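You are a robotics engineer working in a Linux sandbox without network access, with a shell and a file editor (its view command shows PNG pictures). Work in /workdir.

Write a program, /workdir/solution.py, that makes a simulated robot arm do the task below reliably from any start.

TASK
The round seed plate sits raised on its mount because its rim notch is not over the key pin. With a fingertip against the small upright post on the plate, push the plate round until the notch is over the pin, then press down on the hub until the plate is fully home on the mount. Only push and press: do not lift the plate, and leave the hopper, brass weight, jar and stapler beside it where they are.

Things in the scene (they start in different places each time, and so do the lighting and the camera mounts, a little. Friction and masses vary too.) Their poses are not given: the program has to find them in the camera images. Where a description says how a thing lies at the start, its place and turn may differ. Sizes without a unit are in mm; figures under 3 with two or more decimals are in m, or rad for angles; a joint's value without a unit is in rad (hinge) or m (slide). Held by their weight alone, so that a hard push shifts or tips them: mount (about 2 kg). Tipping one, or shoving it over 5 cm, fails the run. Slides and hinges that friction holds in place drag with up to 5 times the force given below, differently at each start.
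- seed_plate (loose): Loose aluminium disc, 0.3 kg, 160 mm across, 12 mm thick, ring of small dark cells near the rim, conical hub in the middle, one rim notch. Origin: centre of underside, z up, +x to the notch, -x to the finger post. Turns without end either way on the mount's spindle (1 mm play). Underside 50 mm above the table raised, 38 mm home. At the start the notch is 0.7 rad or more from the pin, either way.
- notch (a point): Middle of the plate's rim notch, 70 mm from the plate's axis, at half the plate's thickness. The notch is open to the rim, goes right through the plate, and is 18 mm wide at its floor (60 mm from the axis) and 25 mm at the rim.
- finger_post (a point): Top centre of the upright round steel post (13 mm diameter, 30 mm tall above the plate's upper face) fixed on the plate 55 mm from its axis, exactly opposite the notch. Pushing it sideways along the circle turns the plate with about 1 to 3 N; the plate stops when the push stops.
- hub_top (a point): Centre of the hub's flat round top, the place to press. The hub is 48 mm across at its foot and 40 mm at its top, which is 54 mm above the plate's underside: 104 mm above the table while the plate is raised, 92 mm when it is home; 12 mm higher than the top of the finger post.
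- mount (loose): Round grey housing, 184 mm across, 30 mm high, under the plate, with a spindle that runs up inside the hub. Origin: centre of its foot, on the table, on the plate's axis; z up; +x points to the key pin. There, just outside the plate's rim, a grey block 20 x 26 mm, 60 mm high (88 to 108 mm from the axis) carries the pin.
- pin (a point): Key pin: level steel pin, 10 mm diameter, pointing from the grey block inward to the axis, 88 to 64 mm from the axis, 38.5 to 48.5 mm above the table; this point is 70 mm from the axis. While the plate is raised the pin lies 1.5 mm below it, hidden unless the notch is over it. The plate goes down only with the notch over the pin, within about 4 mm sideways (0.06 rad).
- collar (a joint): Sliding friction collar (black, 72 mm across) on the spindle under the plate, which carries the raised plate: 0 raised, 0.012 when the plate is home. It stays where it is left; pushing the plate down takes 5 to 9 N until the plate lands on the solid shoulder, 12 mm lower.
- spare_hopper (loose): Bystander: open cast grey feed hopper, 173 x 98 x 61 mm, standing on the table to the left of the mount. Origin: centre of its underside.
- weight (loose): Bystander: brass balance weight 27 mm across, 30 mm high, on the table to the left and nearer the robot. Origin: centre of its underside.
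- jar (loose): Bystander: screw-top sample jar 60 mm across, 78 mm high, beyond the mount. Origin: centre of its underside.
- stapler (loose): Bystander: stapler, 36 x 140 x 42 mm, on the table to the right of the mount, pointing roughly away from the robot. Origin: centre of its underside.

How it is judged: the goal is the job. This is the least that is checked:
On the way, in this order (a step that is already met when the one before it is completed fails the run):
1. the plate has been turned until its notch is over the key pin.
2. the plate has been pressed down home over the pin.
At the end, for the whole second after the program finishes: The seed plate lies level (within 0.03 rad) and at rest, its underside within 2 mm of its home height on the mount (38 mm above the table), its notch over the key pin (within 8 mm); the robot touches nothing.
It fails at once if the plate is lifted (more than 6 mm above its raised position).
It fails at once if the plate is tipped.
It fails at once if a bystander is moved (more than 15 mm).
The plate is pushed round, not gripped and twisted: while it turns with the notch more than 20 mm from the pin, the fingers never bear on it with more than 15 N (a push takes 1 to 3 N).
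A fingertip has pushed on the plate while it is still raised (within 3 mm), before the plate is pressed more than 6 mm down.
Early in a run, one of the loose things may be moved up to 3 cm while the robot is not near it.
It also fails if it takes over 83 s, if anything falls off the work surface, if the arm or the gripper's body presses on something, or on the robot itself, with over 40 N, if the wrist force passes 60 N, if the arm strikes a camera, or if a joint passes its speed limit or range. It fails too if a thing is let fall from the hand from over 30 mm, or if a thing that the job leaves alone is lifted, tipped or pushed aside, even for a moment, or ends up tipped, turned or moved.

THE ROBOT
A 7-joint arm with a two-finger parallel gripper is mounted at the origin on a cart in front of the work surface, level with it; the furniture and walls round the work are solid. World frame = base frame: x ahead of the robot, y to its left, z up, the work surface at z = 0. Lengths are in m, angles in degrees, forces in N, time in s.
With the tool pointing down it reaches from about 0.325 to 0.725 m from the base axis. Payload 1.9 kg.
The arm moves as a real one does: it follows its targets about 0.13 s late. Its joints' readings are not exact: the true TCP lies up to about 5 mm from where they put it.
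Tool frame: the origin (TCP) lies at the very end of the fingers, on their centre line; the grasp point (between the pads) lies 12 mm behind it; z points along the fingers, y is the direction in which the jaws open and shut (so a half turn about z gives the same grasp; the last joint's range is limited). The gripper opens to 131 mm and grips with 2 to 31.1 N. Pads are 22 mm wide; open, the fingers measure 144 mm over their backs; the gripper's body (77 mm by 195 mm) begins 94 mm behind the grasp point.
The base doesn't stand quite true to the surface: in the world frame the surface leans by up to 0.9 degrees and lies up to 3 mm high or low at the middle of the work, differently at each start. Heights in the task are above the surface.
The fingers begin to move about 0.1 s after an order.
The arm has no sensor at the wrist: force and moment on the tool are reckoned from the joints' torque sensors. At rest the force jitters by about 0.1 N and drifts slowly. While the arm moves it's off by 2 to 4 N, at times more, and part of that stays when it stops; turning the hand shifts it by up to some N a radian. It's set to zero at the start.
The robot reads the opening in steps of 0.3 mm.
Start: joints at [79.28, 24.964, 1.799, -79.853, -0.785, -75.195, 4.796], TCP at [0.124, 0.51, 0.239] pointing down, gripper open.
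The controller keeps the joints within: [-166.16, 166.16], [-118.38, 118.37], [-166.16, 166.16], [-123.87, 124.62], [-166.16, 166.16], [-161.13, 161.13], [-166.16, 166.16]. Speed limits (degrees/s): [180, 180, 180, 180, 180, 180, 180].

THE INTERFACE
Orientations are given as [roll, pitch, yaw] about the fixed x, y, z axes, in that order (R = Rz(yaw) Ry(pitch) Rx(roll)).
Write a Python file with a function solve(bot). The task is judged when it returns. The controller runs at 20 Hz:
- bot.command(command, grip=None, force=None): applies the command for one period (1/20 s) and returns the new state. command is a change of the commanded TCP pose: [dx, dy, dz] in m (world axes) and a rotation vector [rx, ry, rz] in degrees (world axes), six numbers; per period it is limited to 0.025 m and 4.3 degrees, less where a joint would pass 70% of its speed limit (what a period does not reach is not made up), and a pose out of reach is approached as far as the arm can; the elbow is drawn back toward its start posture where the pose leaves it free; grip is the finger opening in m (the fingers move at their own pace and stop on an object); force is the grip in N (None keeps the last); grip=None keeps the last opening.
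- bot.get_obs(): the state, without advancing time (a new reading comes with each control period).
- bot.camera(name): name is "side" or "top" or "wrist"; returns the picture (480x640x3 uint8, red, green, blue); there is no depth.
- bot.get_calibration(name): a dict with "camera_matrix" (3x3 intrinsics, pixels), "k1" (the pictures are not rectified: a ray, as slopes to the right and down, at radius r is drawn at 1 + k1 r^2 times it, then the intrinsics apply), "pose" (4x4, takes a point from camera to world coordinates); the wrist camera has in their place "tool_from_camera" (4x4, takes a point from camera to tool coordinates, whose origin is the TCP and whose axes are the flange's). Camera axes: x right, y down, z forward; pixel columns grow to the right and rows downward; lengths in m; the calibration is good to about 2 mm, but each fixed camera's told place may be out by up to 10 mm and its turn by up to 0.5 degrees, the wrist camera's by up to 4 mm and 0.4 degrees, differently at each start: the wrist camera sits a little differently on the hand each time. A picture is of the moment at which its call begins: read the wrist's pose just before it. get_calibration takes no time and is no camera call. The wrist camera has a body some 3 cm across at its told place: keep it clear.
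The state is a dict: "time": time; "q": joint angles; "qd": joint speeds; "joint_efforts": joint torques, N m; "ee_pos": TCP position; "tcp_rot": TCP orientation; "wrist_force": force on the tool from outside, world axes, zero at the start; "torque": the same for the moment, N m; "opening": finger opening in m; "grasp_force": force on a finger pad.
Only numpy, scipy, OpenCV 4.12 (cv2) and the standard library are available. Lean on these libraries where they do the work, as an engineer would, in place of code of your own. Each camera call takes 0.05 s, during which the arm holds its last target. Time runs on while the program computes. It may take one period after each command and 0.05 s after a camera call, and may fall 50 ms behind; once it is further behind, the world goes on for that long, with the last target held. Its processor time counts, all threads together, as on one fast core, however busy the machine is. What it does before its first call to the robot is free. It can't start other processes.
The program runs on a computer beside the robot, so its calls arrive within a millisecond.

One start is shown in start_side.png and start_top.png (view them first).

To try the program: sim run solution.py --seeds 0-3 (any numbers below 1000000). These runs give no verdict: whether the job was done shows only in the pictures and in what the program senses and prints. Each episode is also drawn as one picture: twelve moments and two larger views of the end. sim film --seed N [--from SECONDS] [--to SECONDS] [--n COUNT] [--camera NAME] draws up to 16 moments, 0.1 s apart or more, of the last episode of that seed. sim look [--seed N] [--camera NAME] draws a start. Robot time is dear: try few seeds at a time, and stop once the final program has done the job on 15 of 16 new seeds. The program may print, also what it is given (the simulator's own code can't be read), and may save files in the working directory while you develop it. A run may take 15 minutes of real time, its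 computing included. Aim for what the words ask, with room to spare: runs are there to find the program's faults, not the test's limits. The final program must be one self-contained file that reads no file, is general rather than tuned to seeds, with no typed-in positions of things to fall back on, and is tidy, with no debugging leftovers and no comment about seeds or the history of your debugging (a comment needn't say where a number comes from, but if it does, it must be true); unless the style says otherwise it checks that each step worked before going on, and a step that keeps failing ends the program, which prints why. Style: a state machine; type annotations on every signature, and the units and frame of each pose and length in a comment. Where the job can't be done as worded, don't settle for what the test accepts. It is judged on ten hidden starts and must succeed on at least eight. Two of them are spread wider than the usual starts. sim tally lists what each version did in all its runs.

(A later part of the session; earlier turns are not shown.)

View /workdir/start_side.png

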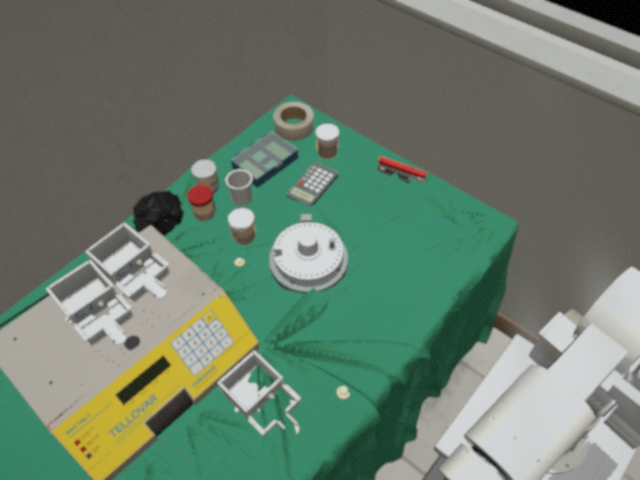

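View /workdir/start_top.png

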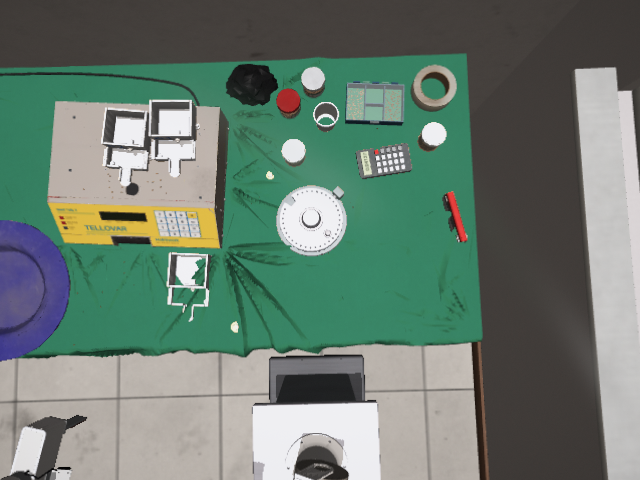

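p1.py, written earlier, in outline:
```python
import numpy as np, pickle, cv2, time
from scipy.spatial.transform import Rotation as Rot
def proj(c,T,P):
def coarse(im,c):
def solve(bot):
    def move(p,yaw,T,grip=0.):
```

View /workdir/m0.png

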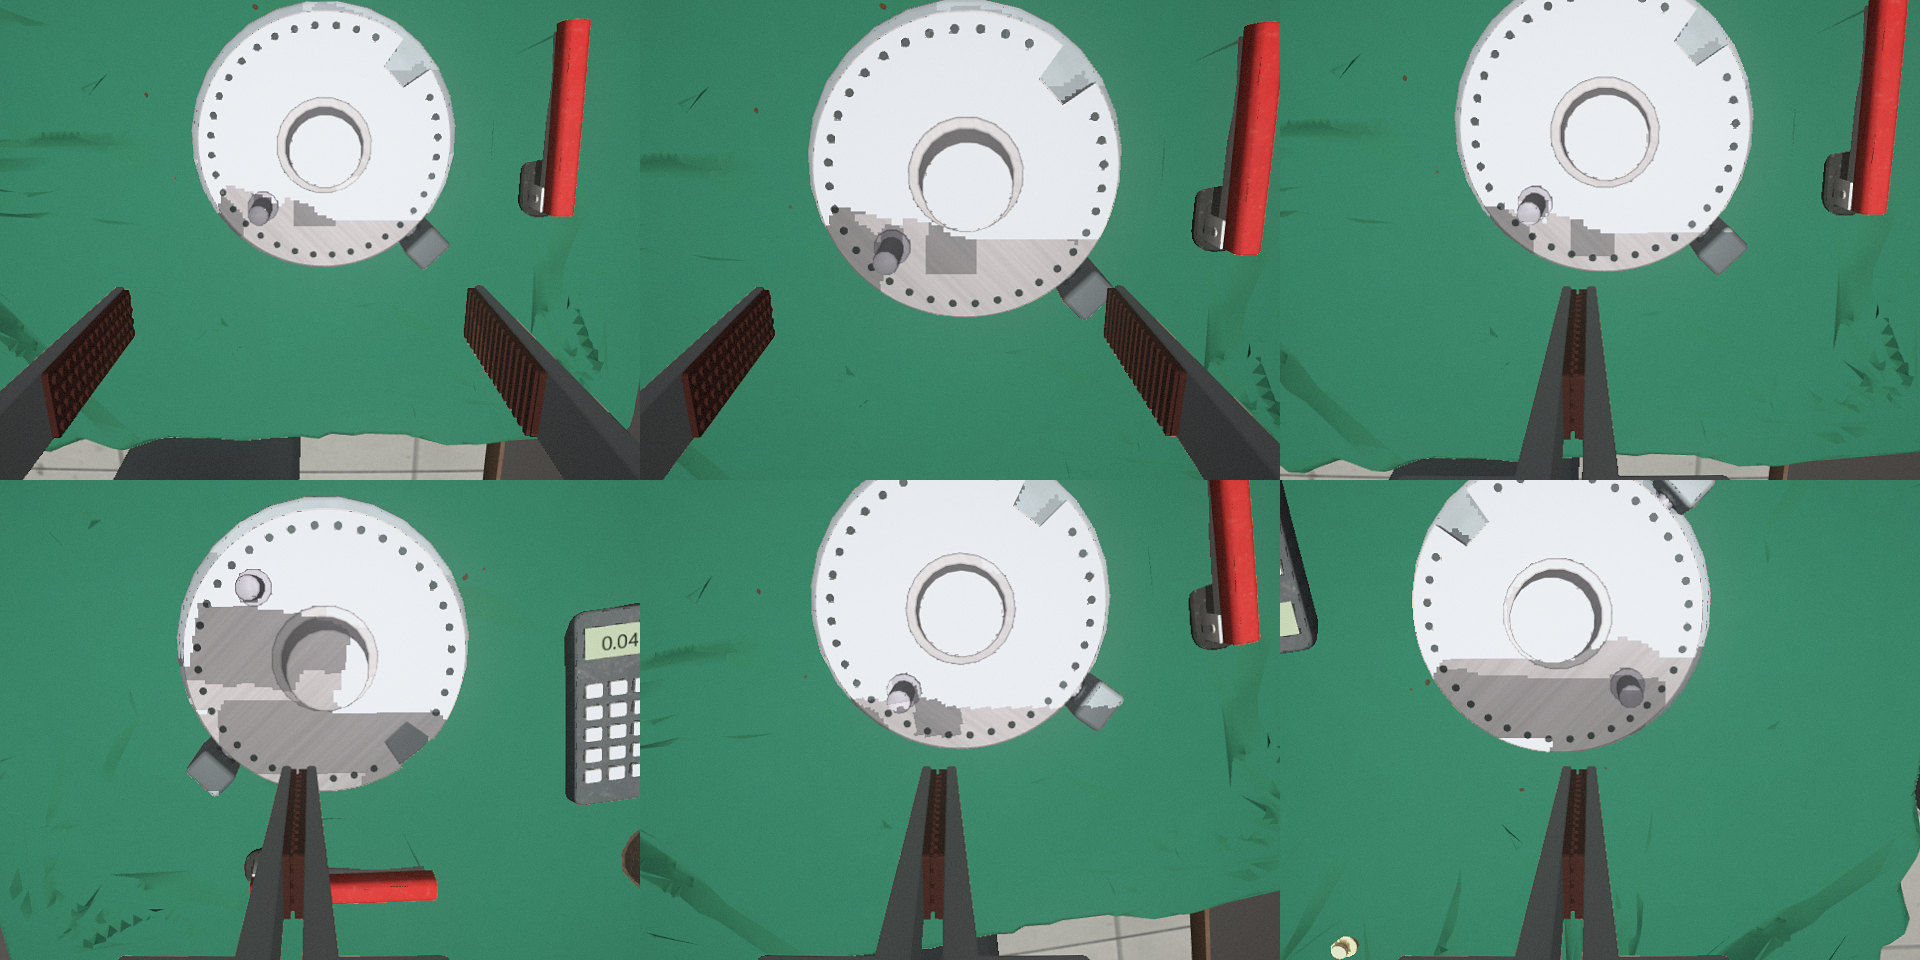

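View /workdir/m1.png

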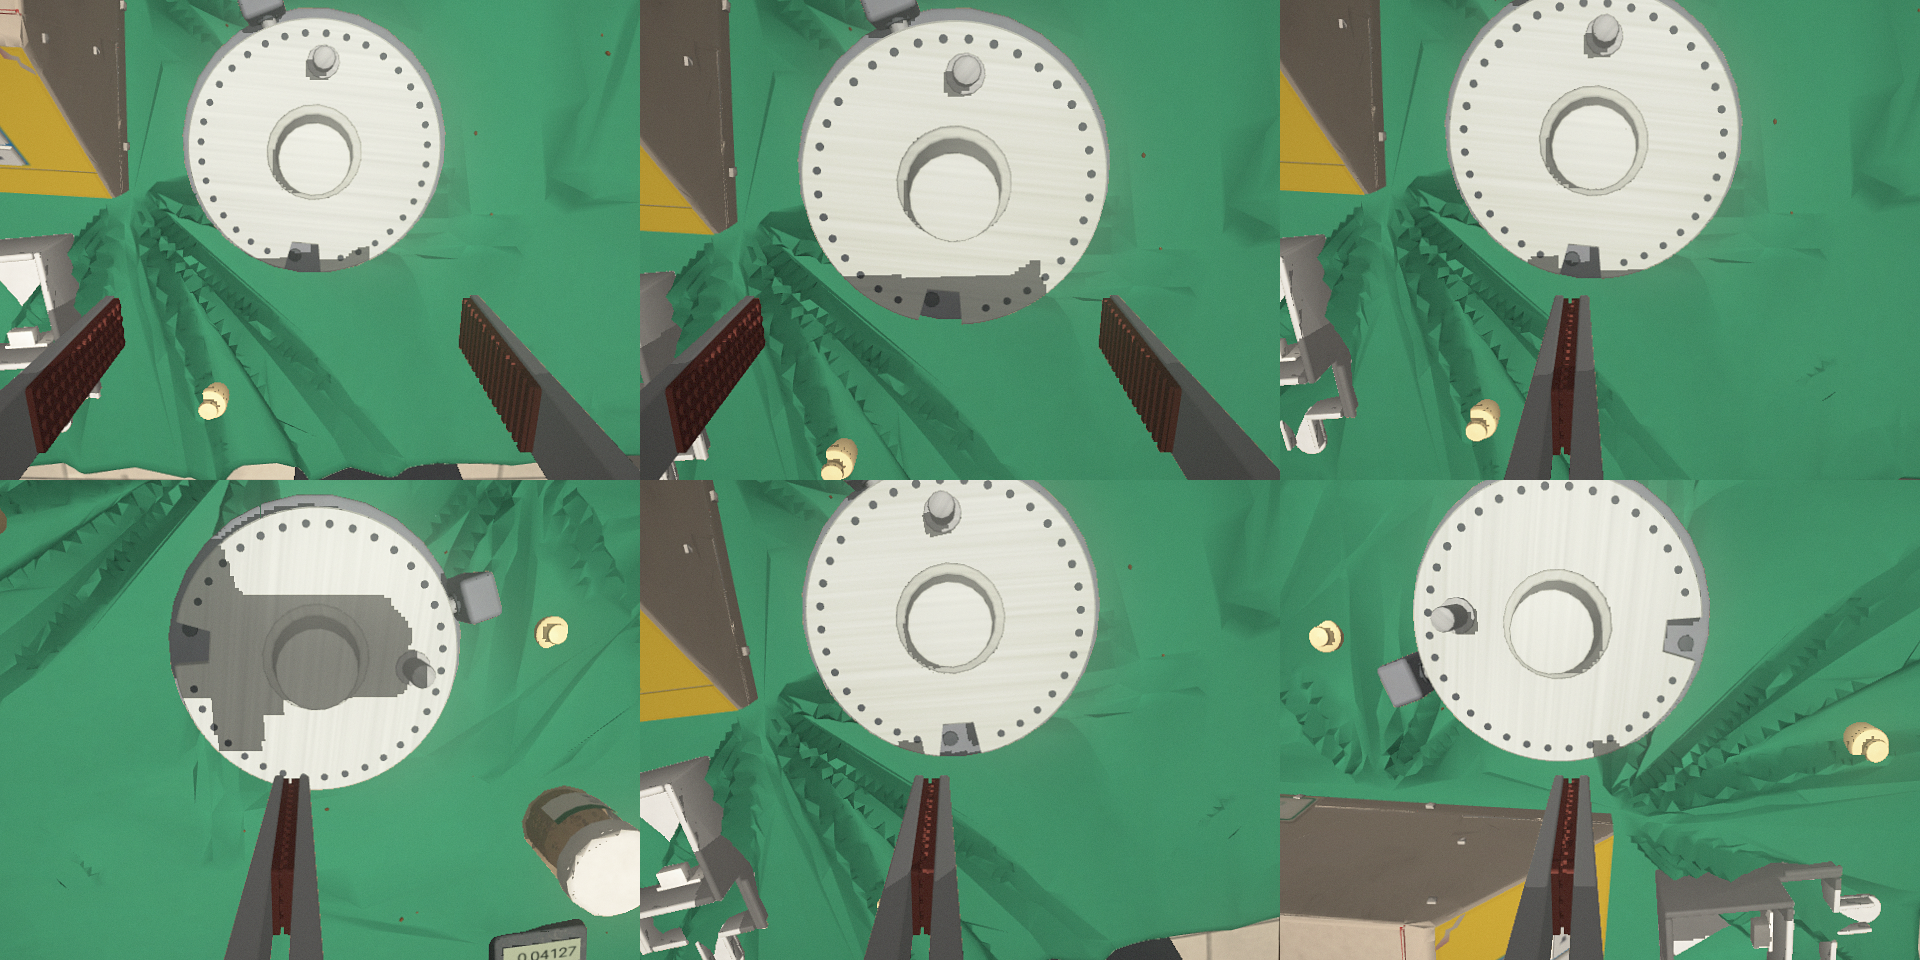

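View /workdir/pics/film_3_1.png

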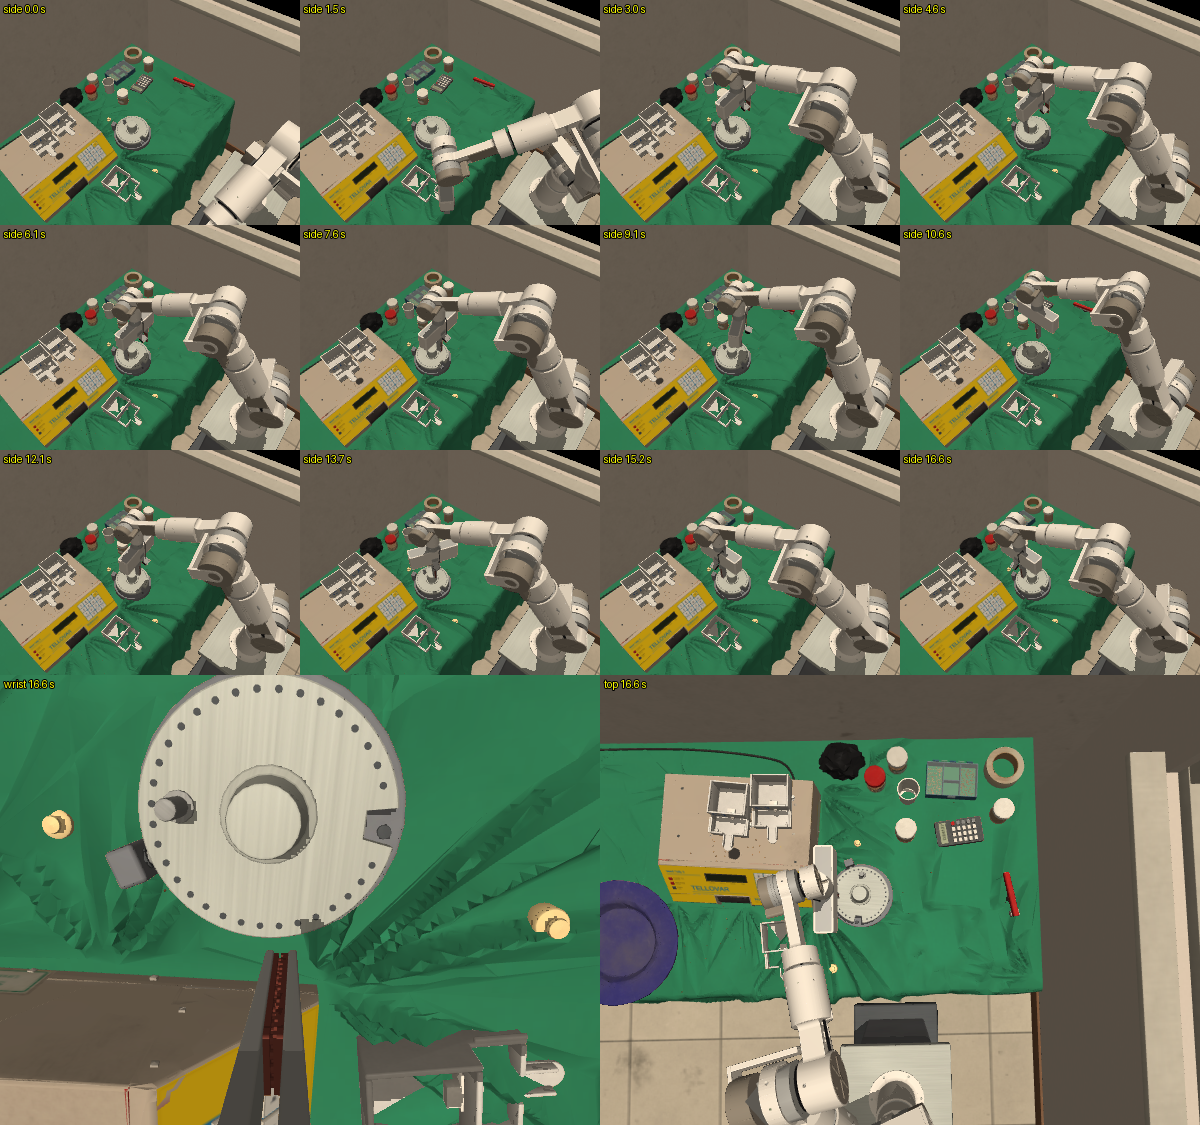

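```bash
cd /workdir; cat > a1.py <<'E'
import pickle,cv2,numpy as np,glob
from scipy.spatial.transform import Rotation as Rot
from scipy.optimize import least_squares
from p1 import proj
np.set_printoptions(precision=4,suppress=True,linewidth=200)
out=[]
for f in sorted(glob.glob('data/p1*')):
  d=pickle.load(open(f,'rb')); c=d['cal']; print(c)
  for im,o in d['shots']:
    T=np.eye(4);T[:3,:3]=Rot.from_euler('xyz',o['tcp_rot'],degrees=True).as_matrix();T[:3,3]=o['ee_pos'];T=T@c['tool_from_camera']
    s=.0005;k=np.arange(-280,281)*s;X,Y=np.meshgrid(k+d['c'][0],k+d['c'][1],indexing='ij')
    r=cv2.remap(im,proj(c,T,np.dstack([X,Y,0*X+.062])),None,cv2.INTER_LINEAR)
    g=cv2.GaussianBlur(r.min(2),(0,0),1); cl=cv2.morphologyEx(g,cv2.MORPH_CLOSE,cv2.getStructuringElement(cv2.MORPH_ELLIPSE,(15,15)))
    dk=1-g/np.maximum(cl,1.); n,l,st,ce=cv2.connectedComponentsWithStats((dk>.25).astype(np.uint8))
    ok=(st[:,4]>35)&(st[:,4]<130)&(st[:,2:4].max(1)<15); p=(ce[ok][:,::-1]-280)*s
    fit=least_squares(lambda v:np.linalg.norm(p-v[:2],axis=1)-v[2],[0,0,.072],loss='cauchy',f_scale=.001); v=fit.x;q=p[abs(fit.fun)<.0015]-v[:2]
    a=np.sort(np.degrees(np.arctan2(q[:,1],q[:,0])))
    print(v[:2]+d['c'],round(v[2],4),len(q),np.median(st[ok,4]),np.diff(a).round(1))
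    for x in ce[ok]: cv2.circle(r,tuple(x.round().astype(int)),7,(255,0,0))
    out.append(cv2.resize(r[:,:,::-1],(480,480)))
cv2.imwrite('m.png',np.vstack([np.hstack(out[i:i+4]) for i in (0,4,8)]))
l=d['log'];print([ (round(o['time'],2),round(o['opening'],3)) for o in l[115:150:2]])
E
python3 a1.py
```

View /workdir/m.png

```text
{'camera_matrix': array([[501.3391,   0.    , 312.1035],
       [  0.    , 501.3391, 238.7564],
       [  0.    ,   0.    ,   1.    ]]), 'k1': -0.046619446371517034, 'tool_from_camera': array([[ 0.0004, -0.9618, -0.2737,  0.0827],
       [ 1.    ,  0.0004,  0.    ,  0.006 ],
       [ 0.0001, -0.2737,  0.9618, -0.1792],
       [ 0.    ,  0.    ,  0.    ,  1.    ]])}
[ 0.5632 -0.1633] 0.0724 33 64.0 [10.  10.  10.   9.9 10.  10.1 10.1  9.9 10.  10.  10.1 40.  10.   9.9 10.2  9.9 10.  10.  10.  10.  10.1 10.   9.8 10.  10.2 10.2  9.6 10.  10.   9.9 10.1 10. ]
[ 0.5629 -0.1632] 0.0726 33 65.0 [10.  10.  10.   9.9 10.1 10.  10.  10.  10.  10.1 10.1 40.1 10.   9.8 10.3  9.8 10.  10.  10.  10.  10.2  9.8  9.8 10.  10.  10.   9.9 10.  10.1 10.   9.9 10. ]
[ 0.5632 -0.1631] 0.0724 29 63.5 [10.  10.  10.  10.  10.1 10.  10.   9.9 10.  10.  10.1 40.  49.9 10.  10.  10.  10.  10.  10.   9.9  9.9 10.   9.9 10.1  9.9 10.1 10.  10. ]
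[ 0.5622 -0.1616] 0.0722 32 62.0 [10.  10.  10.  10.  10.  10.  10.3 19.7 10.1  9.9 39.8 10.3  9.9 10.2  9.8 10.   9.9 10.  10.  10.1  9.9  9.9  9.9 10.  10.  10.  10.  10.  10.   9.9 10.1]
[ 0.5633 -0.1633] 0.0725 28 61.5 [10.  10.  10.  10.   9.9 10.1 10.  10.  10.  10.1 10.  90.   9.9  9.9 10.  10.1 10.   9.9  9.9 10.   9.9 10.1  9.9 10.  10.   9.9 10. ]
[ 0.5623 -0.1634] 0.0726 29 60.5 [10.   9.9 10.1 10.  10.  10.1 50.1 40.  10.  10.  10.  10.   9.9 10.   9.9 10.1  9.9 10.  10.  10.  10.  10.  10.   9.9 10.  10.  10.1 10. ]
{'camera_matrix': array([[501.3391,   0.    , 312.1035],
       [  0.    , 501.3391, 238.7564],
       [  0.    ,   0.    ,   1.    ]]), 'k1': -0.046619446371517034, 'tool_from_camera': array([[ 0.0004, -0.9618, -0.2737,  0.0827],
       [ 1.    ,  0.0004,  0.    ,  0.006 ],
       [ 0.0001, -0.2737,  0.9618, -0.1792],
       [ 0.    ,  0.    ,  0.    ,  1.    ]])}
[0.5867 0.091 ] 0.0724 32 54.0 [10.  10.1 10.  10.1 10.  10.  10.  10.  10.1 10.   9.9 10.1 10.   9.9 10.  10.  10.  10.   9.9 10.  10.  10.  10.  10.  10.1  9.9 10.1 10.  10.  10.  10.1]
[0.5863 0.091 ] 0.0726 33 55.5 [10.  10.   9.9 10.  10.1 10.1 10.  10.  10.  10.  10.1 10.  10.  10.   9.9 10.   9.9 10.  10.  10.  10.  10.   9.9 10.  10.  10.  10.  10.  10.  10.  10.  10. ]
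[0.5866 0.0911] 0.0725 31 55.0 [10.  10.  10.1 10.  10.  10.1 10.  10.  10.1 10.   9.9 10.  10.  10.  10.  29.9 10.  10.   9.9 10.  10.   9.9 10.1 10.  10.  10.  10.  10.  10.1 10. ]
[0.5852 0.0872] 0.0723 33 53.0 [10.  10.2  9.9 10.  10.   9.9 10.6  9.5 10.  10.  10.  10.  10.  10.  10.1  9.9 10.1 10.   9.9 10.   9.9 10.  10.  10.  10.   9.9 10.  10.  10.  10.  10.  10. ]
[0.5871 0.0914] 0.0725 31 56.5 [10.  10.  10.  10.  10.1 10.  10.  10.  10.  10.  10.  10.  10.   9.8 30.2  9.9 10.   9.9  9.9 10.1  9.9 10.1 10.  10.1 10.  10.  10.  10.  10.  10.3]
[0.5905 0.0903] 0.0725 33 56.0 [ 9.9 10.1  9.9 10.  10.1  9.9 10.  10.  10.  10.  10.  10.   9.9 10.   9.9 10.1 10.  10.  10.  10.  10.  10.  10.  10.  10.   9.9 10.3  9.7 10.1 10.  10.  10. ]
[(5.9, 0.13), (6.05, 0.13), (6.15, 0.117), (6.25, 0.096), (6.35, 0.075), (6.45, 0.053), (6.55, 0.032), (6.65, 0.01), (6.75, 0.001), (6.85, 0.001), (6.95, 0.001), (7.05, 0.001), (7.15, 0.001), (7.25, 0.001), (7.35, 0.001), (7.45, 0.001), (7.55, 0.001), (7.65, 0.001)]
```

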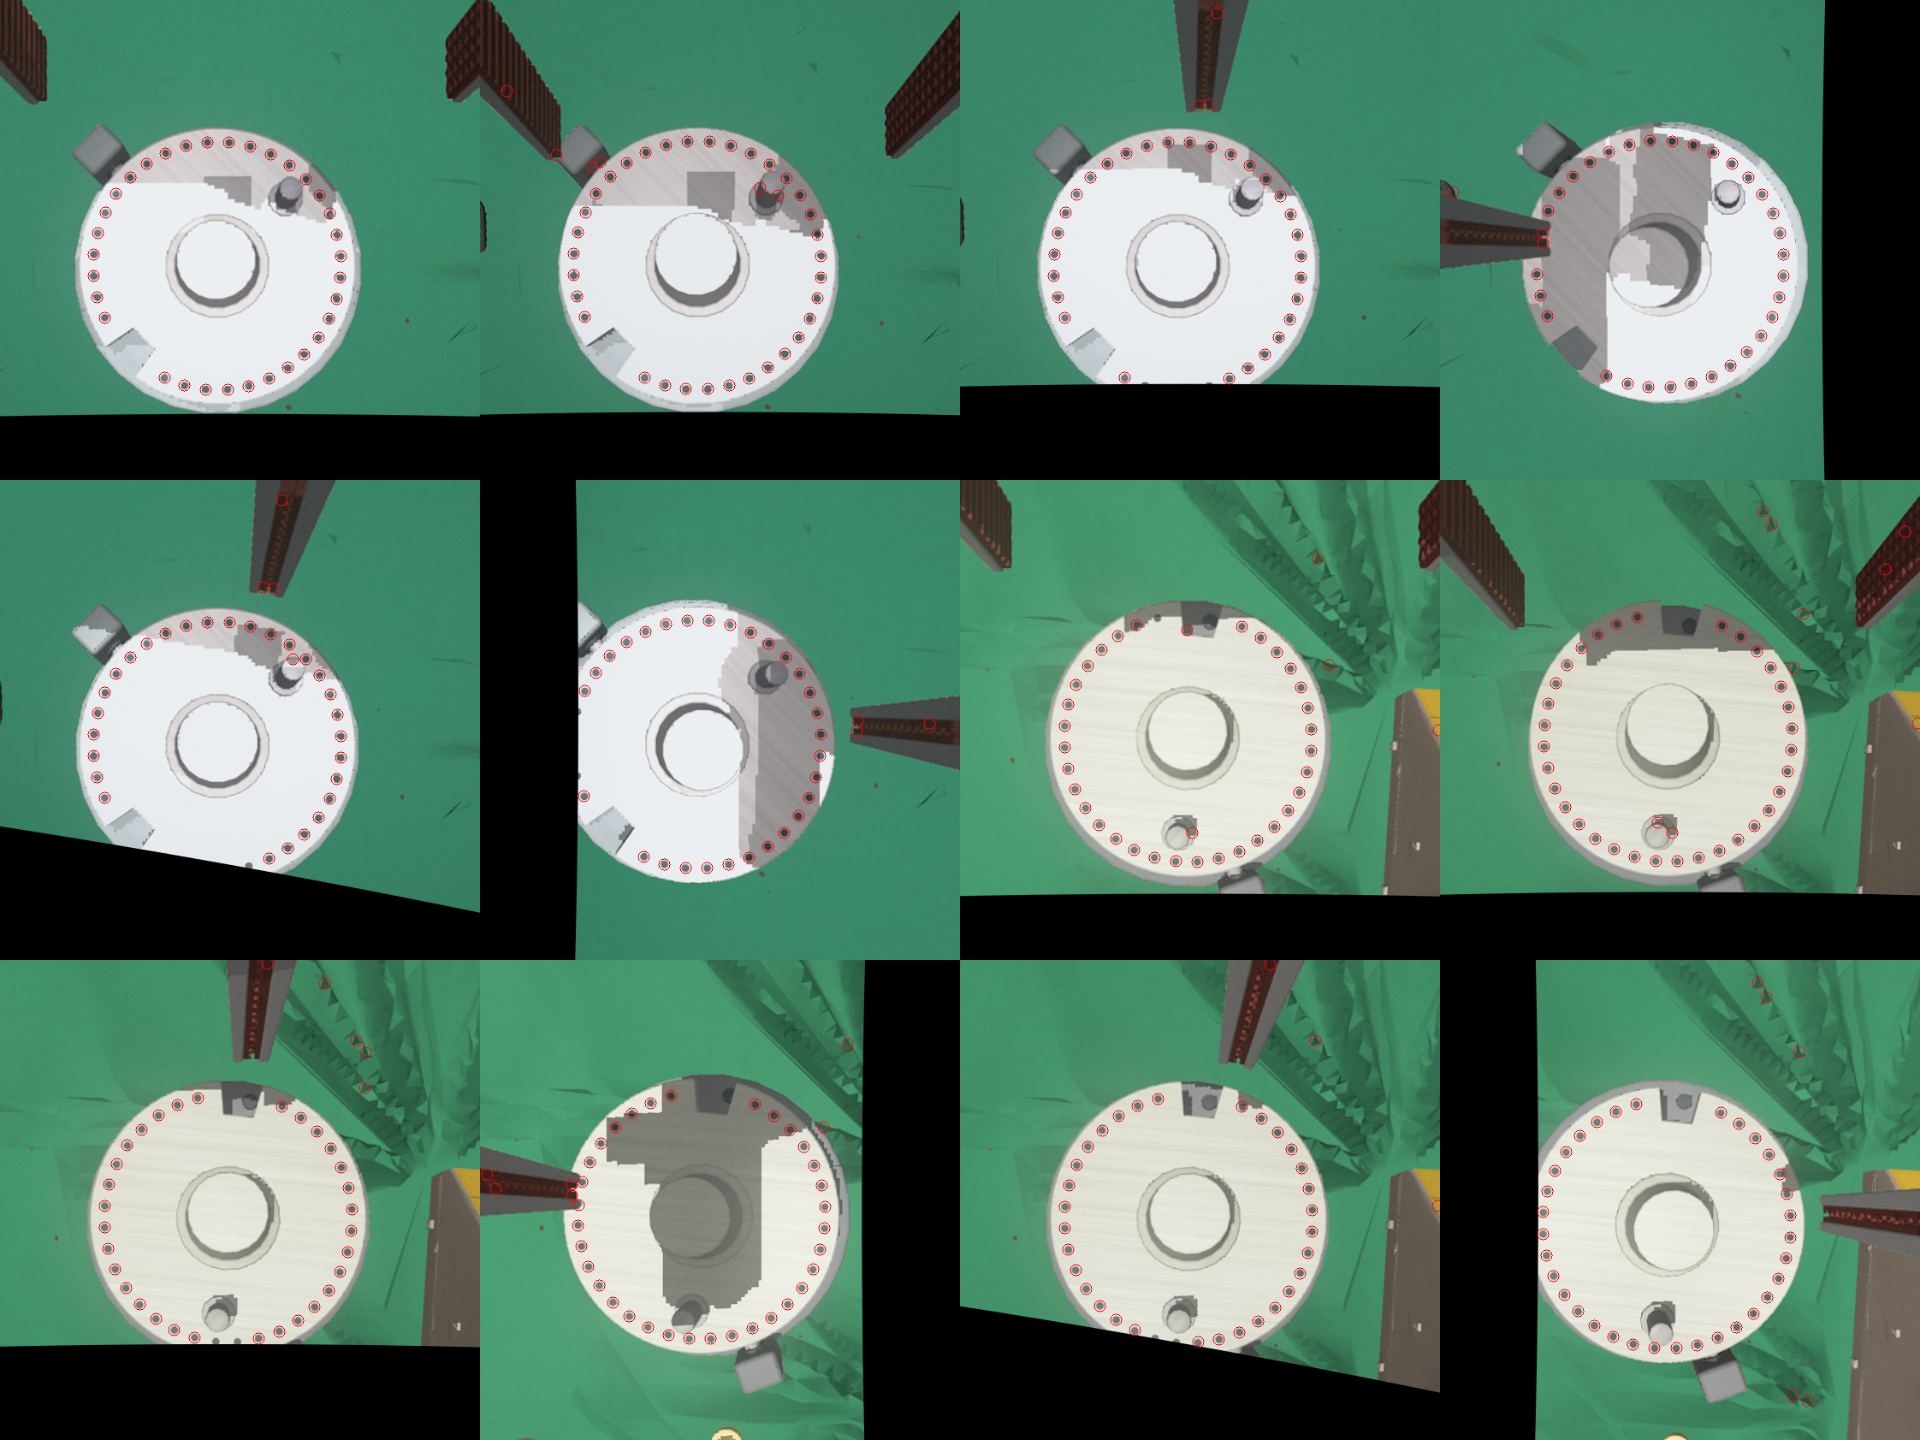

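```bash
cd /workdir; cat > solution.py <<'E'
"""Turn the seed plate until its notch is over the key pin, then press it home.

The top camera finds the mount roughly. The wrist camera, held on the plate's axis,
then measures the plate (by its ring of cells) and the pin (by its grey block). The
shut fingers push the post round in strokes, each checked by a new look, and press
on the hub; a last look checks that the plate has sunk by the collar's full travel.

Units: m, rad, N, s. Positions, heights and bearings are in the world frame unless a
comment says otherwise; a bearing is an angle about the plate's axis, from world +x.
"""
from __future__ import annotations

from dataclasses import dataclass
from enum import Enum, auto
from typing import Any, Callable

import cv2
import numpy as np
from scipy.ndimage import map_coordinates
from scipy.optimize import least_squares
from scipy.spatial.transform import Rotation

Array = np.ndarray

# The parts (m; radii from the plate's axis).
PLATE_TOP = 0.062            # upper face above the table, raised
PLATE_TRAVEL = 0.012         # from raised to home
OUTLINE_RADIUS = 0.086       # between the plate's rim and the mount's
HUB_HEIGHT = 0.042           # hub's top above the plate's upper face
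POST_RADIUS = 0.055          # circle on which the post travels
POST_FOOT = 0.010            # radius of the post's foot, about the post's own axis
NOTCH_RADIUS = 0.070         # middle of the notch
NOTCH_OUTLINE = np.array(    # plate frame (x, y): rim, floor, floor, rim
    [[0.078, -0.0122], [0.060, -0.009], [0.060, 0.009], [0.078, 0.0122]])
CELL_RADIUS = 0.072          # ring of cells
CELL_SLOTS = 36              # evenly spaced; the three at the notch are empty
BLOCK_SPAN = (0.091, 0.104)  # radii well inside the top of the pin's block
BLOCK_WIDTH = 0.026

# Looking.
WORK_CENTRE_X = 0.55         # m; middle of the square searched in the top picture
WORK_HALF_SIZE = 0.42        # m
LOOK_DISTANCE = 0.34         # m; wrist camera above the raised plate
LOOK_TILT = np.radians(10)   # brings the whole mount into the wrist picture
ON_AXIS = 0.003              # m; camera this near the axis sees true bearings
MOUNT_MOVED = 0.004          # m; a larger shift between looks voids what was learnt

# Pushing. Heights are of the TCP above the plate's upper face.
HOVER_HEIGHT = 0.075         # m
PUSH_HEIGHT = 0.016          # m
PUSH_STANDOFF = 0.0135       # m; TCP behind the post's axis when they touch
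RUN_UP = 0.22                # rad; finger comes down this far behind the post
STOP_SHORT = 0.18            # rad; left for the next stroke while the lead is unknown
FINE_RANGE = 0.45            # rad; strokes up to this may reuse the learnt lead
YAW_RANGE = np.radians(140)  # either side of the arm's own direction
PUSH_RATE = 0.55             # rad/s, mean
FINE_RATE = 0.25             # rad/s, mean
ALIGNED = 0.018              # rad; the plate goes down within 0.06
LANDING_FORCE = 8.0          # N; upward force that means the finger came down on something
PUSH_FORCE = 12.0            # N; sideways force that means the plate is stuck

# Pressing.
PRESS_GAP = 0.014            # m; the slow descent starts this far above the hub
PRESS_SPEED = 0.006          # m/s
TOUCH_FORCE = 3.5            # N
SEATING_FORCE = 12.0         # N above the collar's drag: the plate is on the shoulder
PRESS_FORCE = 50.0           # N; most that is ever asked
HOME_TOLERANCE = 0.001       # m

# The robot and the retries.
PERIOD = 0.05                # s
TRAVEL_SPEED = 0.22          # m/s, mean
VERTICAL_SPEED = 0.07        # m/s, mean
TURN_SPEED = np.radians(52)  # rad/s, mean
OPEN, SHUT = 0.131, 0.0      # m; finger openings
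GRIP_FORCE = 25.0            # N; holds the fingers together
MAX_LOOKS, MAX_STROKES, MAX_PRESSES = 7, 7, 3
LAST_START = 72.0            # s; no stroke or press begins later


class NotSeen(Exception):
    """A picture does not show what was looked for."""


def wrap(angle: float) -> float:
    """The same angle (rad) within -pi..pi."""
    return float((angle + np.pi) % (2 * np.pi) - np.pi)


def turned(points: Array, angle: float) -> Array:
    """Plane points (..., 2) turned about the origin by angle (rad)."""
    c, s = np.cos(angle), np.sin(angle)
    return points @ np.array([[c, s], [-s, c]])


# ---------------------------------------------------------------- vision

@dataclass
class Picture:
    pixels: Array                # 480 x 640 x 3, RGB
    calibration: dict[str, Any]
    pose: Array                  # 4 x 4, camera to world, m

    def sample(self, xy: Array, z: float) -> Array:
        """Colours seen at world points xy (rows, columns, 2; m) at height z (m)."""
        world = np.dstack([xy, np.full(xy.shape[:2], z)])
        local = (world - self.pose[:3, 3]) @ self.pose[:3, :3]
        slopes = local[..., :2] / local[..., 2:]
        slopes *= 1 + self.calibration["k1"] * np.sum(slopes ** 2, axis=2, keepdims=True)
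        matrix = np.asarray(self.calibration["camera_matrix"])
        where = (slopes * np.diag(matrix)[:2] + matrix[:2, 2]).astype(np.float32)
        return cv2.remap(self.pixels, where, None, cv2.INTER_LINEAR)


@dataclass
class Plate:
    centre: Array                # world (x, y) of the axis, m
    top: float                   # world z of the upper face, m
    notch: float                 # bearing, rad


def grid(first: Array, second: Array) -> Array:
    """All pairs of the given coordinates, as (len(first), len(second), 2)."""
    return np.dstack(np.meshgrid(first, second, indexing="ij"))


def find_mount(picture: Picture) -> Array:
    """World (x, y), m, of the pale disc of the mount's size in the top picture."""
    step, half = 0.004, 30  # m per pixel; half the template's side, pixels
    axis = np.arange(-WORK_HALF_SIZE, WORK_HALF_SIZE, step)
    xy = grid(WORK_CENTRE_X + axis, axis)
    paleness = picture.sample(xy, PLATE_TOP).min(axis=2)
    side = np.arange(-half, half + 1) * step
    disc = (np.linalg.norm(grid(side, side), axis=2) < OUTLINE_RADIUS).astype(np.uint8)
    match = cv2.matchTemplate(paleness, 255 * disc, cv2.TM_CCOEFF_NORMED)
    _, best, _, (column, row) = cv2.minMaxLoc(match)
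    if best < 0.65:
        raise NotSeen("no disc of the mount's size in the top picture")
    return xy[row + half, column + half]


def dark_spots(grey: Array) -> Array:
    """(row, column) of the cell-sized dark spots in a plan view of 0.5 mm pixels."""
    kernel = cv2.getStructuringElement(cv2.MORPH_ELLIPSE, (15, 15))
    darkness = 1 - grey / np.maximum(cv2.morphologyEx(grey, cv2.MORPH_CLOSE, kernel), 1.0)
    spots = []
    for level in (0.18, 0.27, 0.36):
        _, _, stats, centres = cv2.connectedComponentsWithStats(
            (darkness > level).astype(np.uint8))
        area, length = stats[:, cv2.CC_STAT_AREA], stats[:, 2:4].max(axis=1)
        round_ones = (area > 25) & (length < 14) & (area > 0.55 * length ** 2)
        spots.append(centres[round_ones, ::-1])
    return np.vstack(spots)


def fit_ring(spots: Array) -> tuple[Array, float, float, Array]:
    """Fit the ring of cells to spots (n, 2; m).

    Returns its centre (m), its radius (m), the bearing of slot 0 (rad), and which
    slots hold a cell.
    """
    axis = np.arange(-0.066, 0.066, 0.003)
    trials = grid(axis, axis).reshape(-1, 1, 2)
    near = np.abs(np.linalg.norm(spots - trials, axis=2) - CELL_RADIUS) < 0.004
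    best = near.sum(axis=1).argmax()
    spots = spots[near[best]]
    if len(spots) < CELL_SLOTS / 2:
        raise NotSeen("no ring of cells in the wrist picture")
    circle = least_squares(lambda v: np.linalg.norm(spots - v[:2], axis=1) - v[2],
                           [*trials[best, 0], CELL_RADIUS], loss="cauchy", f_scale=0.0005).x
    rays = (spots - circle[:2]) @ np.array([1, 1j])
    phase = np.angle(np.exp(1j * CELL_SLOTS * np.angle(rays)).sum()) / CELL_SLOTS
    slots = circle[2] * np.exp(1j * (phase + 2 * np.pi * np.arange(CELL_SLOTS) / CELL_SLOTS))
    filled = np.abs(rays[:, None] - slots).min(axis=0) < 0.0012
    if filled.sum() < CELL_SLOTS - 8:
        raise NotSeen("too few of the plate's cells show")
    return circle[:2], float(circle[2]), float(phase), filled


def find_plate(picture: Picture, guess: Array) -> Plate:
    """Measure the plate, whose axis is within 6 cm of guess (world x, y; m)."""
    step, half = 0.0005, 280  # m per pixel; half the plan view's side, pixels
    axis = np.arange(-half, half + 1) * step
    plan = picture.sample(guess + grid(axis, axis), PLATE_TOP)
    grey = cv2.GaussianBlur(cv2.cvtColor(plan, cv2.COLOR_RGB2GRAY), (0, 0), 1.0)
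    centre, radius, phase, filled = fit_ring((dark_spots(grey) - half) * step)
    scale = radius / CELL_RADIUS

    # The notch is at three empty slots. Where a shadow hides a cell and leaves a
    # choice, the edges of the notch and of the post's foot decide.
    cells = filled.astype(int) + np.roll(filled, 1) + np.roll(filled, -1)
    choices = phase + 2 * np.pi * np.flatnonzero(cells == cells.min()) / CELL_SLOTS
    edges = cv2.morphologyEx(grey, cv2.MORPH_GRADIENT, np.ones((5, 5), np.uint8))
    edges = edges / (grey + 10.0)
    sides = np.linspace(NOTCH_OUTLINE[:-1], NOTCH_OUTLINE[1:], 12).reshape(-1, 2)
    around = np.linspace(0, 2 * np.pi, 36, endpoint=False)
    foot = POST_FOOT * np.column_stack([np.cos(around), np.sin(around)]) - [POST_RADIUS, 0]
    outline = scale * np.vstack([sides, foot])

    def edge_strength(bearing: float) -> float:
        where = (centre + turned(outline, bearing)) / step + half
        return float(np.minimum(map_coordinates(edges, where.T, order=1), 0.15).mean())

    # The ring's apparent size tells how far along the rays the plate really is.
    eye = picture.pose[:3, 3]
    point = eye + (np.append(guess + centre, PLATE_TOP) - eye) / scale
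    return Plate(point[:2], float(point[2]), wrap(max(choices, key=edge_strength)))


def find_pin(picture: Picture, centre: Array, height: float) -> float:
    """Bearing (rad) of the pin's block, seen from above the axis.

    centre is the axis (world x, y; m), height the block's top (world z, m).
    """
    count = 1440
    bearings = 2 * np.pi * np.arange(count) / count
    radii = np.linspace(*BLOCK_SPAN, 14)
    directions = np.column_stack([np.cos(bearings), np.sin(bearings)])
    colours = picture.sample(centre + radii[:, None, None] * directions, height) + 3.0
    hues = colours / colours.sum(axis=2, keepdims=True)
    table = np.median(hues, axis=(0, 1))
    to_grey = 1 / 3 - table
    greyness = np.clip((hues - table) @ to_grey / (to_grey @ to_grey), 0, 1).mean(axis=0)

    # Find a grey stretch of the block's width with table on either side.
    width = round(BLOCK_WIDTH / radii.mean() * count / (2 * np.pi))
    offsets = np.arange(-width, width + 1)
    windows = greyness[(np.arange(count)[:, None] + offsets) % count]
    inside = np.abs(offsets) <= width / 2
    contrast = windows[:, inside].mean(axis=1) - windows[:, ~inside].mean(axis=1)
    best = contrast.argmax()
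    if contrast[best] < 0.5:
        raise NotSeen("the pin's block does not show beside the plate")
    weights = np.clip(windows[best] - 0.3, 0, 0.4) * (np.abs(offsets) < 0.7 * width)
    return wrap(2 * np.pi * (best + np.average(offsets, weights=weights)) / count)


# ---------------------------------------------------------------- motion

def attitude(yaw: float, tilt: float) -> Rotation:
    """Tool to world: fingers down, tool x at yaw, fingers leant that way by tilt (rad)."""
    return Rotation.from_euler("xyz", [np.pi, -tilt, yaw])


class Arm:
    """Smooth moves between poses [x, y, z, yaw, tilt] of the TCP (world; m, rad)."""

    def __init__(self, bot: Any) -> None:
        self.bot = bot
        self.opening = OPEN
        self.state = bot.get_obs()
        self.settle()
        self.pose = np.array([*self.position, np.radians(self.state["tcp_rot"][2]), 0.0])

    def measured(self) -> tuple[Array, Rotation]:
        """The TCP's position (world, m) and its rotation (tool to world), as read."""
        return (np.array(self.state["ee_pos"]),
                Rotation.from_euler("xyz", self.state["tcp_rot"], degrees=True))

    def force(self) -> Array:
        """Force on the tool (world axes, N)."""
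        return np.array(self.state["wrist_force"])

    def hold(self, seconds: float) -> None:
        for _ in range(round(seconds / PERIOD)):
            self.state = self.bot.command([0.0] * 6, grip=self.opening, force=GRIP_FORCE)

    def settle(self) -> None:
        """Come to rest in free air, where the commanded pose is the one that is read."""
        self.hold(0.3)
        for _ in range(20):
            if np.abs(self.state["qd"]).max() < 0.4:  # degrees/s
                break
            self.hold(PERIOD)
        self.position, self.rotation = self.measured()

    def step(self, pose: Array) -> None:
        """Command pose for one period."""
        rotation = attitude(*pose[3:])
        turn = (rotation * self.rotation.inv()).as_rotvec(degrees=True)
        self.state = self.bot.command([*(pose[:3] - self.position), *turn],
                                      grip=self.opening, force=GRIP_FORCE)
        self.pose, self.position, self.rotation = pose, pose[:3], rotation

    def follow(self, path: Callable[[float], Array], seconds: float,
               blocked: Callable[[Array], bool] | None = None) -> float:
        """Run along path(0..1); return the share that was covered.

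        Stops early once blocked(change of force since the start; world, N) holds.
        """
        tare = self.force()
        for t in np.linspace(0, 1, int(max(seconds, 0.4) / PERIOD) + 2)[1:]:
            share = t * t * (3 - 2 * t)
            self.step(path(share))
            if blocked and blocked(self.force() - tare):
                return float(min(share, 0.999))
        return 1.0

    def move(self, goal: Array, speed: float = TRAVEL_SPEED,
             blocked: Callable[[Array], bool] | None = None) -> bool:
        """Go straight to the pose goal at a mean speed (m/s); False if blocked."""
        start, way = self.pose, goal - self.pose
        seconds = max(np.linalg.norm(way[:3]) / speed, np.linalg.norm(way[3:]) / TURN_SPEED)
        return self.follow(lambda share: start + share * way, seconds, blocked) == 1.0

    def move_to_height(self, z: float, speed: float = VERTICAL_SPEED,
                       blocked: Callable[[Array], bool] | None = None) -> bool:
        """Go straight up or down to world z (m); False if blocked."""
        return self.move(np.array([*self.pose[:2], z, *self.pose[3:]]), speed, blocked)

    def wrist_picture(self) -> Picture:
        calibration = self.bot.get_calibration("wrist")
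        self.state = self.bot.get_obs()
        position, rotation = self.measured()
        tool = np.eye(4)
        tool[:3, :3], tool[:3, 3] = rotation.as_matrix(), position
        return Picture(self.bot.camera("wrist"), calibration,
                       tool @ calibration["tool_from_camera"])


def landed(force: Array) -> bool:
    """Whether a change of force (world, N) means the fingers came down on something."""
    return bool(force[2] > LANDING_FORCE)


def stuck(force: Array) -> bool:
    """Whether a change of force (world, N) is more than a push should take."""
    return bool(np.linalg.norm(force[:2]) > PUSH_FORCE)


# ---------------------------------------------------------------- the job

class State(Enum):
    LOCATE = auto()
    INSPECT = auto()
    TURN = auto()
    PRESS = auto()
    DONE = auto()
    FAILED = auto()


@dataclass
class Stroke:
    """A push round the axis. Its bearings are where the finger would hold the post."""
    sense: float                 # +1 anticlockwise from above, -1 clockwise
    end: float                   # bearing at which the finger stops, rad
    half_turns: int              # the hand's yaw is the bearing plus this many times pi


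class Job:
    """LOCATE, then INSPECT before and after every TURN and PRESS, until DONE."""

    def __init__(self, bot: Any) -> None:
        self.bot = bot
        self.arm = Arm(bot)
        self.centre = np.zeros(2)            # world (x, y) of the plate's axis, m
        self.raised_top: float | None = None  # world z of the raised plate's face, m
        self.sunk = 0.0                      # how far the plate is below that, m
        self.goal = 0.0                      # bearing that the post must reach, rad
        self.remaining = 0.0                 # turn that the plate still needs, rad
        self.stroke: Stroke | None = None    # the last stroke, if the next can build on it
        self.lead = 0.0                      # post ahead of the finger's bearing, rad
        self.looks = self.strokes = self.presses = 0
        self.trouble = "nothing was measured"

    def run(self) -> None:
        steps = {State.LOCATE: self.locate, State.INSPECT: self.inspect,
                 State.TURN: self.turn, State.PRESS: self.press}
        state = State.LOCATE
        while state in steps:
            state = steps[state]()
        if state is State.DONE:
            print(f"Done: plate {1000 * self.sunk:.1f} mm down, notch "
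                  f"{1000 * NOTCH_RADIUS * abs(self.remaining):.1f} mm from the pin.")
        else:
            print(f"Giving up: {self.trouble}.")

    def heading(self) -> float:
        """Direction (rad, from world +x) from the robot's base to the plate."""
        return float(np.arctan2(self.centre[1], self.centre[0]))

    def plate_top(self) -> float:
        """World z (m) of the plate's upper face as last seen."""
        return self.raised_top - self.sunk

    def late(self) -> bool:
        return bool(self.arm.state["time"] > LAST_START)

    def locate(self) -> State:
        """Find the mount in the top picture."""
        calibration = self.bot.get_calibration("top")
        for _ in range(MAX_LOOKS):
            try:
                self.centre = find_mount(
                    Picture(self.bot.camera("top"), calibration, np.array(calibration["pose"])))
                return State.INSPECT
            except NotSeen as reason:
                self.trouble = str(reason)
                self.arm.hold(0.5)
        return State.FAILED

    def look_from_axis(self, centre: Array, swing: float) -> Picture:
        """A wrist picture from above centre (world x, y; m), the hand swung aside (rad)."""
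        yaw = self.heading() + swing
        offset = np.array(self.bot.get_calibration("wrist")["tool_from_camera"])[:3, 3]
        eye = np.append(centre, PLATE_TOP + LOOK_DISTANCE)
        self.arm.opening = OPEN
        self.arm.move(np.array([*(eye - attitude(yaw, LOOK_TILT).apply(offset)), yaw, LOOK_TILT]))
        self.arm.settle()
        return self.arm.wrist_picture()

    def measure(self) -> tuple[Plate, float]:
        """The plate and the pin's bearing (rad), seen from on the plate's axis."""
        centre, misses = self.centre, 0
        reason = NotSeen("the wrist camera does not come to rest over the plate")
        for _ in range(MAX_LOOKS):
            # After a miss the hand swings, so that its shadow falls elsewhere.
            picture = self.look_from_axis(centre, 0.3 * ((misses + 1) % 3 - 1))
            try:
                plate = find_plate(picture, centre)
                centre = plate.centre
                if np.linalg.norm(centre - picture.pose[:2, 3]) < ON_AXIS:
                    return plate, find_pin(picture, centre, self.raised_top or plate.top)
            except NotSeen as miss:
                reason, misses = miss, misses + 1
        raise reason

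    def inspect(self) -> State:
        """Measure the plate, learn from the last stroke, and choose the next step."""
        try:
            plate, pin = self.measure()
        except NotSeen as reason:
            self.trouble = str(reason)
            return State.FAILED
        if self.raised_top is None:
            self.raised_top = plate.top
        self.sunk = self.raised_top - plate.top
        self.remaining = wrap(pin - plate.notch)
        if np.linalg.norm(plate.centre - self.centre) > MOUNT_MOVED:
            self.stroke = None
        if self.stroke:
            self.lead = wrap(self.goal - self.remaining - self.stroke.end)
            if abs(self.lead) > STOP_SHORT:  # the post was not at the finger
                self.stroke = None
        if self.stroke is None:
            self.centre, self.goal, self.lead = plate.centre, pin + np.pi, 0.0
        print(f"{self.arm.state['time']:5.1f} s: {self.remaining:+.3f} rad to turn, "
              f"plate {1000 * self.sunk:.1f} mm down")

        if self.sunk > PLATE_TRAVEL - HOME_TOLERANCE:
            return State.DONE
        over_pin = abs(self.remaining) < ALIGNED or self.sunk > PLATE_TRAVEL / 3
        if over_pin:
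            self.trouble = f"the plate is only {1000 * self.sunk:.1f} mm down"
            return State.FAILED if self.presses >= MAX_PRESSES or self.late() else State.PRESS
        self.trouble = f"the notch is still {abs(self.remaining):.3f} rad from the pin"
        return State.FAILED if self.strokes >= MAX_STROKES or self.late() else State.TURN

    def plan_stroke(self) -> tuple[float, Stroke]:
        """The bearing (rad) at which the finger comes down, and the stroke from there."""
        sense = float(np.sign(self.remaining))
        post = self.goal - self.remaining
        start = post - self.lead - sense * RUN_UP
        if self.stroke and abs(self.remaining) < FINE_RANGE:
            return start, Stroke(sense, self.goal - self.lead, self.stroke.half_turns)

        start = post - sense * RUN_UP
        end = self.goal - sense * min(STOP_SHORT, abs(self.remaining) / 2)
        for reach in (self.goal, (post + self.goal) / 2):
            middle = (start + reach) / 2 - self.heading()
            half_turns = -round(middle / np.pi)
            if abs(middle + half_turns * np.pi) + abs(reach - start) / 2 < YAW_RANGE:
                break
            end = (post + self.goal) / 2  # too far for the wrist in one stroke
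        return start, Stroke(sense, end, half_turns)

    def push_pose(self, stroke: Stroke, bearing: float, height: float) -> Array:
        """TCP pose with a finger's flat back against a post at bearing (rad).

        height (m) is above the plate's upper face.
        """
        behind = np.array([POST_RADIUS, -stroke.sense * PUSH_STANDOFF])
        return np.array([*(self.centre + turned(behind, bearing)), self.plate_top() + height,
                         bearing + stroke.half_turns * np.pi, 0.0])

    def sweep(self, stroke: Stroke, start: float, end: float, rate: float,
              blocked: Callable[[Array], bool] | None = None) -> float:
        """Take the finger round from bearing start to end; return the bearing reached (rad)."""
        share = self.arm.follow(
            lambda s: self.push_pose(stroke, start + s * (end - start), PUSH_HEIGHT),
            abs(end - start) / rate, blocked)
        return start + share * (end - start)

    def turn(self) -> State:
        """Come down behind the post, push it round, back off and rise."""
        self.strokes += 1
        start, stroke = self.plan_stroke()
        self.arm.opening = SHUT
        self.arm.move(self.push_pose(stroke, start, HOVER_HEIGHT))
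        self.arm.settle()
        if self.arm.move_to_height(self.plate_top() + PUSH_HEIGHT, blocked=landed):
            rate = FINE_RATE if abs(self.remaining) < FINE_RANGE else PUSH_RATE
            reached = self.sweep(stroke, start, stroke.end, rate, stuck)
            if abs(reached - stroke.end) > 1e-9:
                print("The plate resists the push; backing off.")
            self.arm.hold(0.3)
            self.sweep(stroke, reached, reached - stroke.sense * RUN_UP / 2, FINE_RATE)
            stroke.end = reached
            self.stroke = stroke
        else:
            print("The finger came down on something; looking again.")
            self.stroke = None
        self.arm.move_to_height(self.plate_top() + HOVER_HEIGHT, 1.5 * VERTICAL_SPEED)
        return State.INSPECT

    def press(self) -> State:
        """Press on the hub until the force rises well above the collar's drag."""
        self.presses += 1
        arm = self.arm
        hub = self.plate_top() + HUB_HEIGHT  # world z, m
        arm.opening = SHUT
        arm.move(np.array([*self.centre, self.plate_top() + HOVER_HEIGHT, self.heading(), 0.0]))
        arm.settle()
        if arm.move_to_height(hub + PRESS_GAP, VERTICAL_SPEED / 2, landed):
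            self.bear_down(hub - (PLATE_TRAVEL - self.sunk))
        arm.move_to_height(self.plate_top() + HOVER_HEIGHT)
        return State.INSPECT

    def bear_down(self, home: float) -> None:
        """Creep down to the shoulder, expected with the TCP at world z home (m)."""
        arm = self.arm
        down = np.array([0, 0, -PERIOD, 0, 0])
        # The force reading shifts with motion, so it is zeroed while creeping.
        for _ in range(12):
            arm.step(arm.pose + PRESS_SPEED * down)
        tare = arm.force()[2]
        touch: float | None = None  # world z of the TCP at first contact, m
        drags: list[float] = []
        while arm.pose[2] > home - 0.02:
            load, z = arm.force()[2] - tare, arm.measured()[0][2]
            if touch is None and load > TOUCH_FORCE:
                touch = z
            if touch is not None and 0.2 < (touch - z) / PLATE_TRAVEL < 0.7:
                drags.append(load)
            limit = min(PRESS_FORCE, np.median(drags) + SEATING_FORCE) if drags else 30.0
            if load > limit:
                break
            arm.step(arm.pose + PRESS_SPEED * down)
        arm.hold(0.2)


def solve(bot: Any) -> None:
    Job(bot).run()
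E
cat > mkdev.sh <<'E'
#!/bin/bash
# dev.py = solution.py plus a recorder
cat solution.py > dev.py
cat >> dev.py <<'F'

import pickle as _pk
class _Rec:
    def __init__(s,b): s.b=b; s.log=[]; s.shots=[]; s.job=None
    def get_obs(s): return s.b.get_obs()
    def get_calibration(s,n): return s.b.get_calibration(n)
    def command(s,c,grip=None,force=None):
        o=s.b.command(c,grip=grip,force=force)
        s.log.append((o,s.job.arm.pose.copy() if s.job else None,s.phase)); return o
    def camera(s,n):
        o=s.b.get_obs(); im=s.b.camera(n); s.shots.append((n,im,o,s.b.get_calibration(n),s.job.centre.copy())); return im
def solve(bot):
    r=_Rec(bot); r.phase='init'; j=Job(r); r.job=j
    for nm in ('inspect','turn','press','bear_down','sweep'):
        def w(*a,f=getattr(j,nm),nm=nm):
            old=r.phase; r.phase=nm; x=f(*a); r.phase=old
            if nm=='inspect': print('   ',j.centre.round(4),round(j.raised_top or 0,4),'goal %.3f lead %.3f'%(j.goal,j.lead),j.stroke)
            return x
        setattr(j,nm,w)
    try: j.run()
    finally:
        c=r.shots[0][3]['pose'][:3,3]; name='data/r_%d.pkl'%int(abs(c[0]*1e7)%1e5); print(name)
        _pk.dump((r.log,r.shots),open(name,'wb'))
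F
E
chmod +x mkdev.sh; ./mkdev.sh
cat > t1.py <<'E'
import pickle,glob,time,numpy as np
from solution import *
for f in sorted(glob.glob('data/p1*')):
  d=pickle.load(open(f,'rb')); c=d['cal']; print(find_mount(Picture(*d['top'],d['top'][1]['pose'])))
  for im,o in d['shots']:
    T=np.eye(4);T[:3,:3]=Rotation.from_euler('xyz',o['tcp_rot'],degrees=True).as_matrix();T[:3,3]=o['ee_pos'];P=Picture(im,c,T@c['tool_from_camera'])
    t=time.time()
    try: p=find_plate(P,d['c']); print(p,end=' '); print(find_pin(P,p.centre,p.top),time.time()-t)
    except NotSeen as e: print(e)
E
python3 t1.py
```

```text
[ 0.55  -0.152]
Plate(centre=array([ 0.56333626, -0.16323079]), top=0.06378332064400927, notch=-0.7924159536786846) -2.341669528457988 0.11211419105529785
Plate(centre=array([ 0.5631873 , -0.16308676]), top=0.06402826954695179, notch=-0.7928120489656081) -2.336545737628157 0.08158159255981445
Plate(centre=array([ 0.5633297, -0.1630262]), top=0.0637610557783369, notch=-0.7933100066531225) -2.341423250772573 0.07745027542114258
Plate(centre=array([ 0.56222115, -0.16147099]), top=0.06309843579565783, notch=-0.792680497179763) -2.35715140184565 0.07730293273925781
Plate(centre=array([ 0.56335926, -0.16323512]), top=0.06396290339062699, notch=-0.7928474189306645) -2.342345878039577 0.08007097244262695
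Plate(centre=array([ 0.56215328, -0.16356905]), top=0.06411964464936776, notch=-0.7919651691041274) 1.6781790387509554 0.07498025894165039
[0.574 0.1  ]
Plate(centre=array([0.58690887, 0.09098645]), top=0.06384982550977447, notch=3.041215744510822) the pin's block does not show beside the plate
Plate(centre=array([0.58658578, 0.09098969]), top=0.06402681121579751, notch=3.0413328964165878) the pin's block does not show beside the plate
Plate(centre=array([0.58676761, 0.09112496]), top=0.06378317058181138, notch=3.0408856670336757) 3.0039257641510684 0.0699763298034668
Plate(centre=array([0.58522804, 0.08732703]), top=0.06313166637565087, notch=3.041329929420259) -1.7401578365591348 0.06925797462463379
Plate(centre=array([0.58724502, 0.09133038]), top=0.06393652736574573, notch=3.041401781038406) 2.849574345565646 0.06851506233215332
Plate(centre=array([0.59036249, 0.09014505]), top=0.06390400201861118, notch=3.0420507642592556) 0.3419433374261742 0.06886124610900879
```

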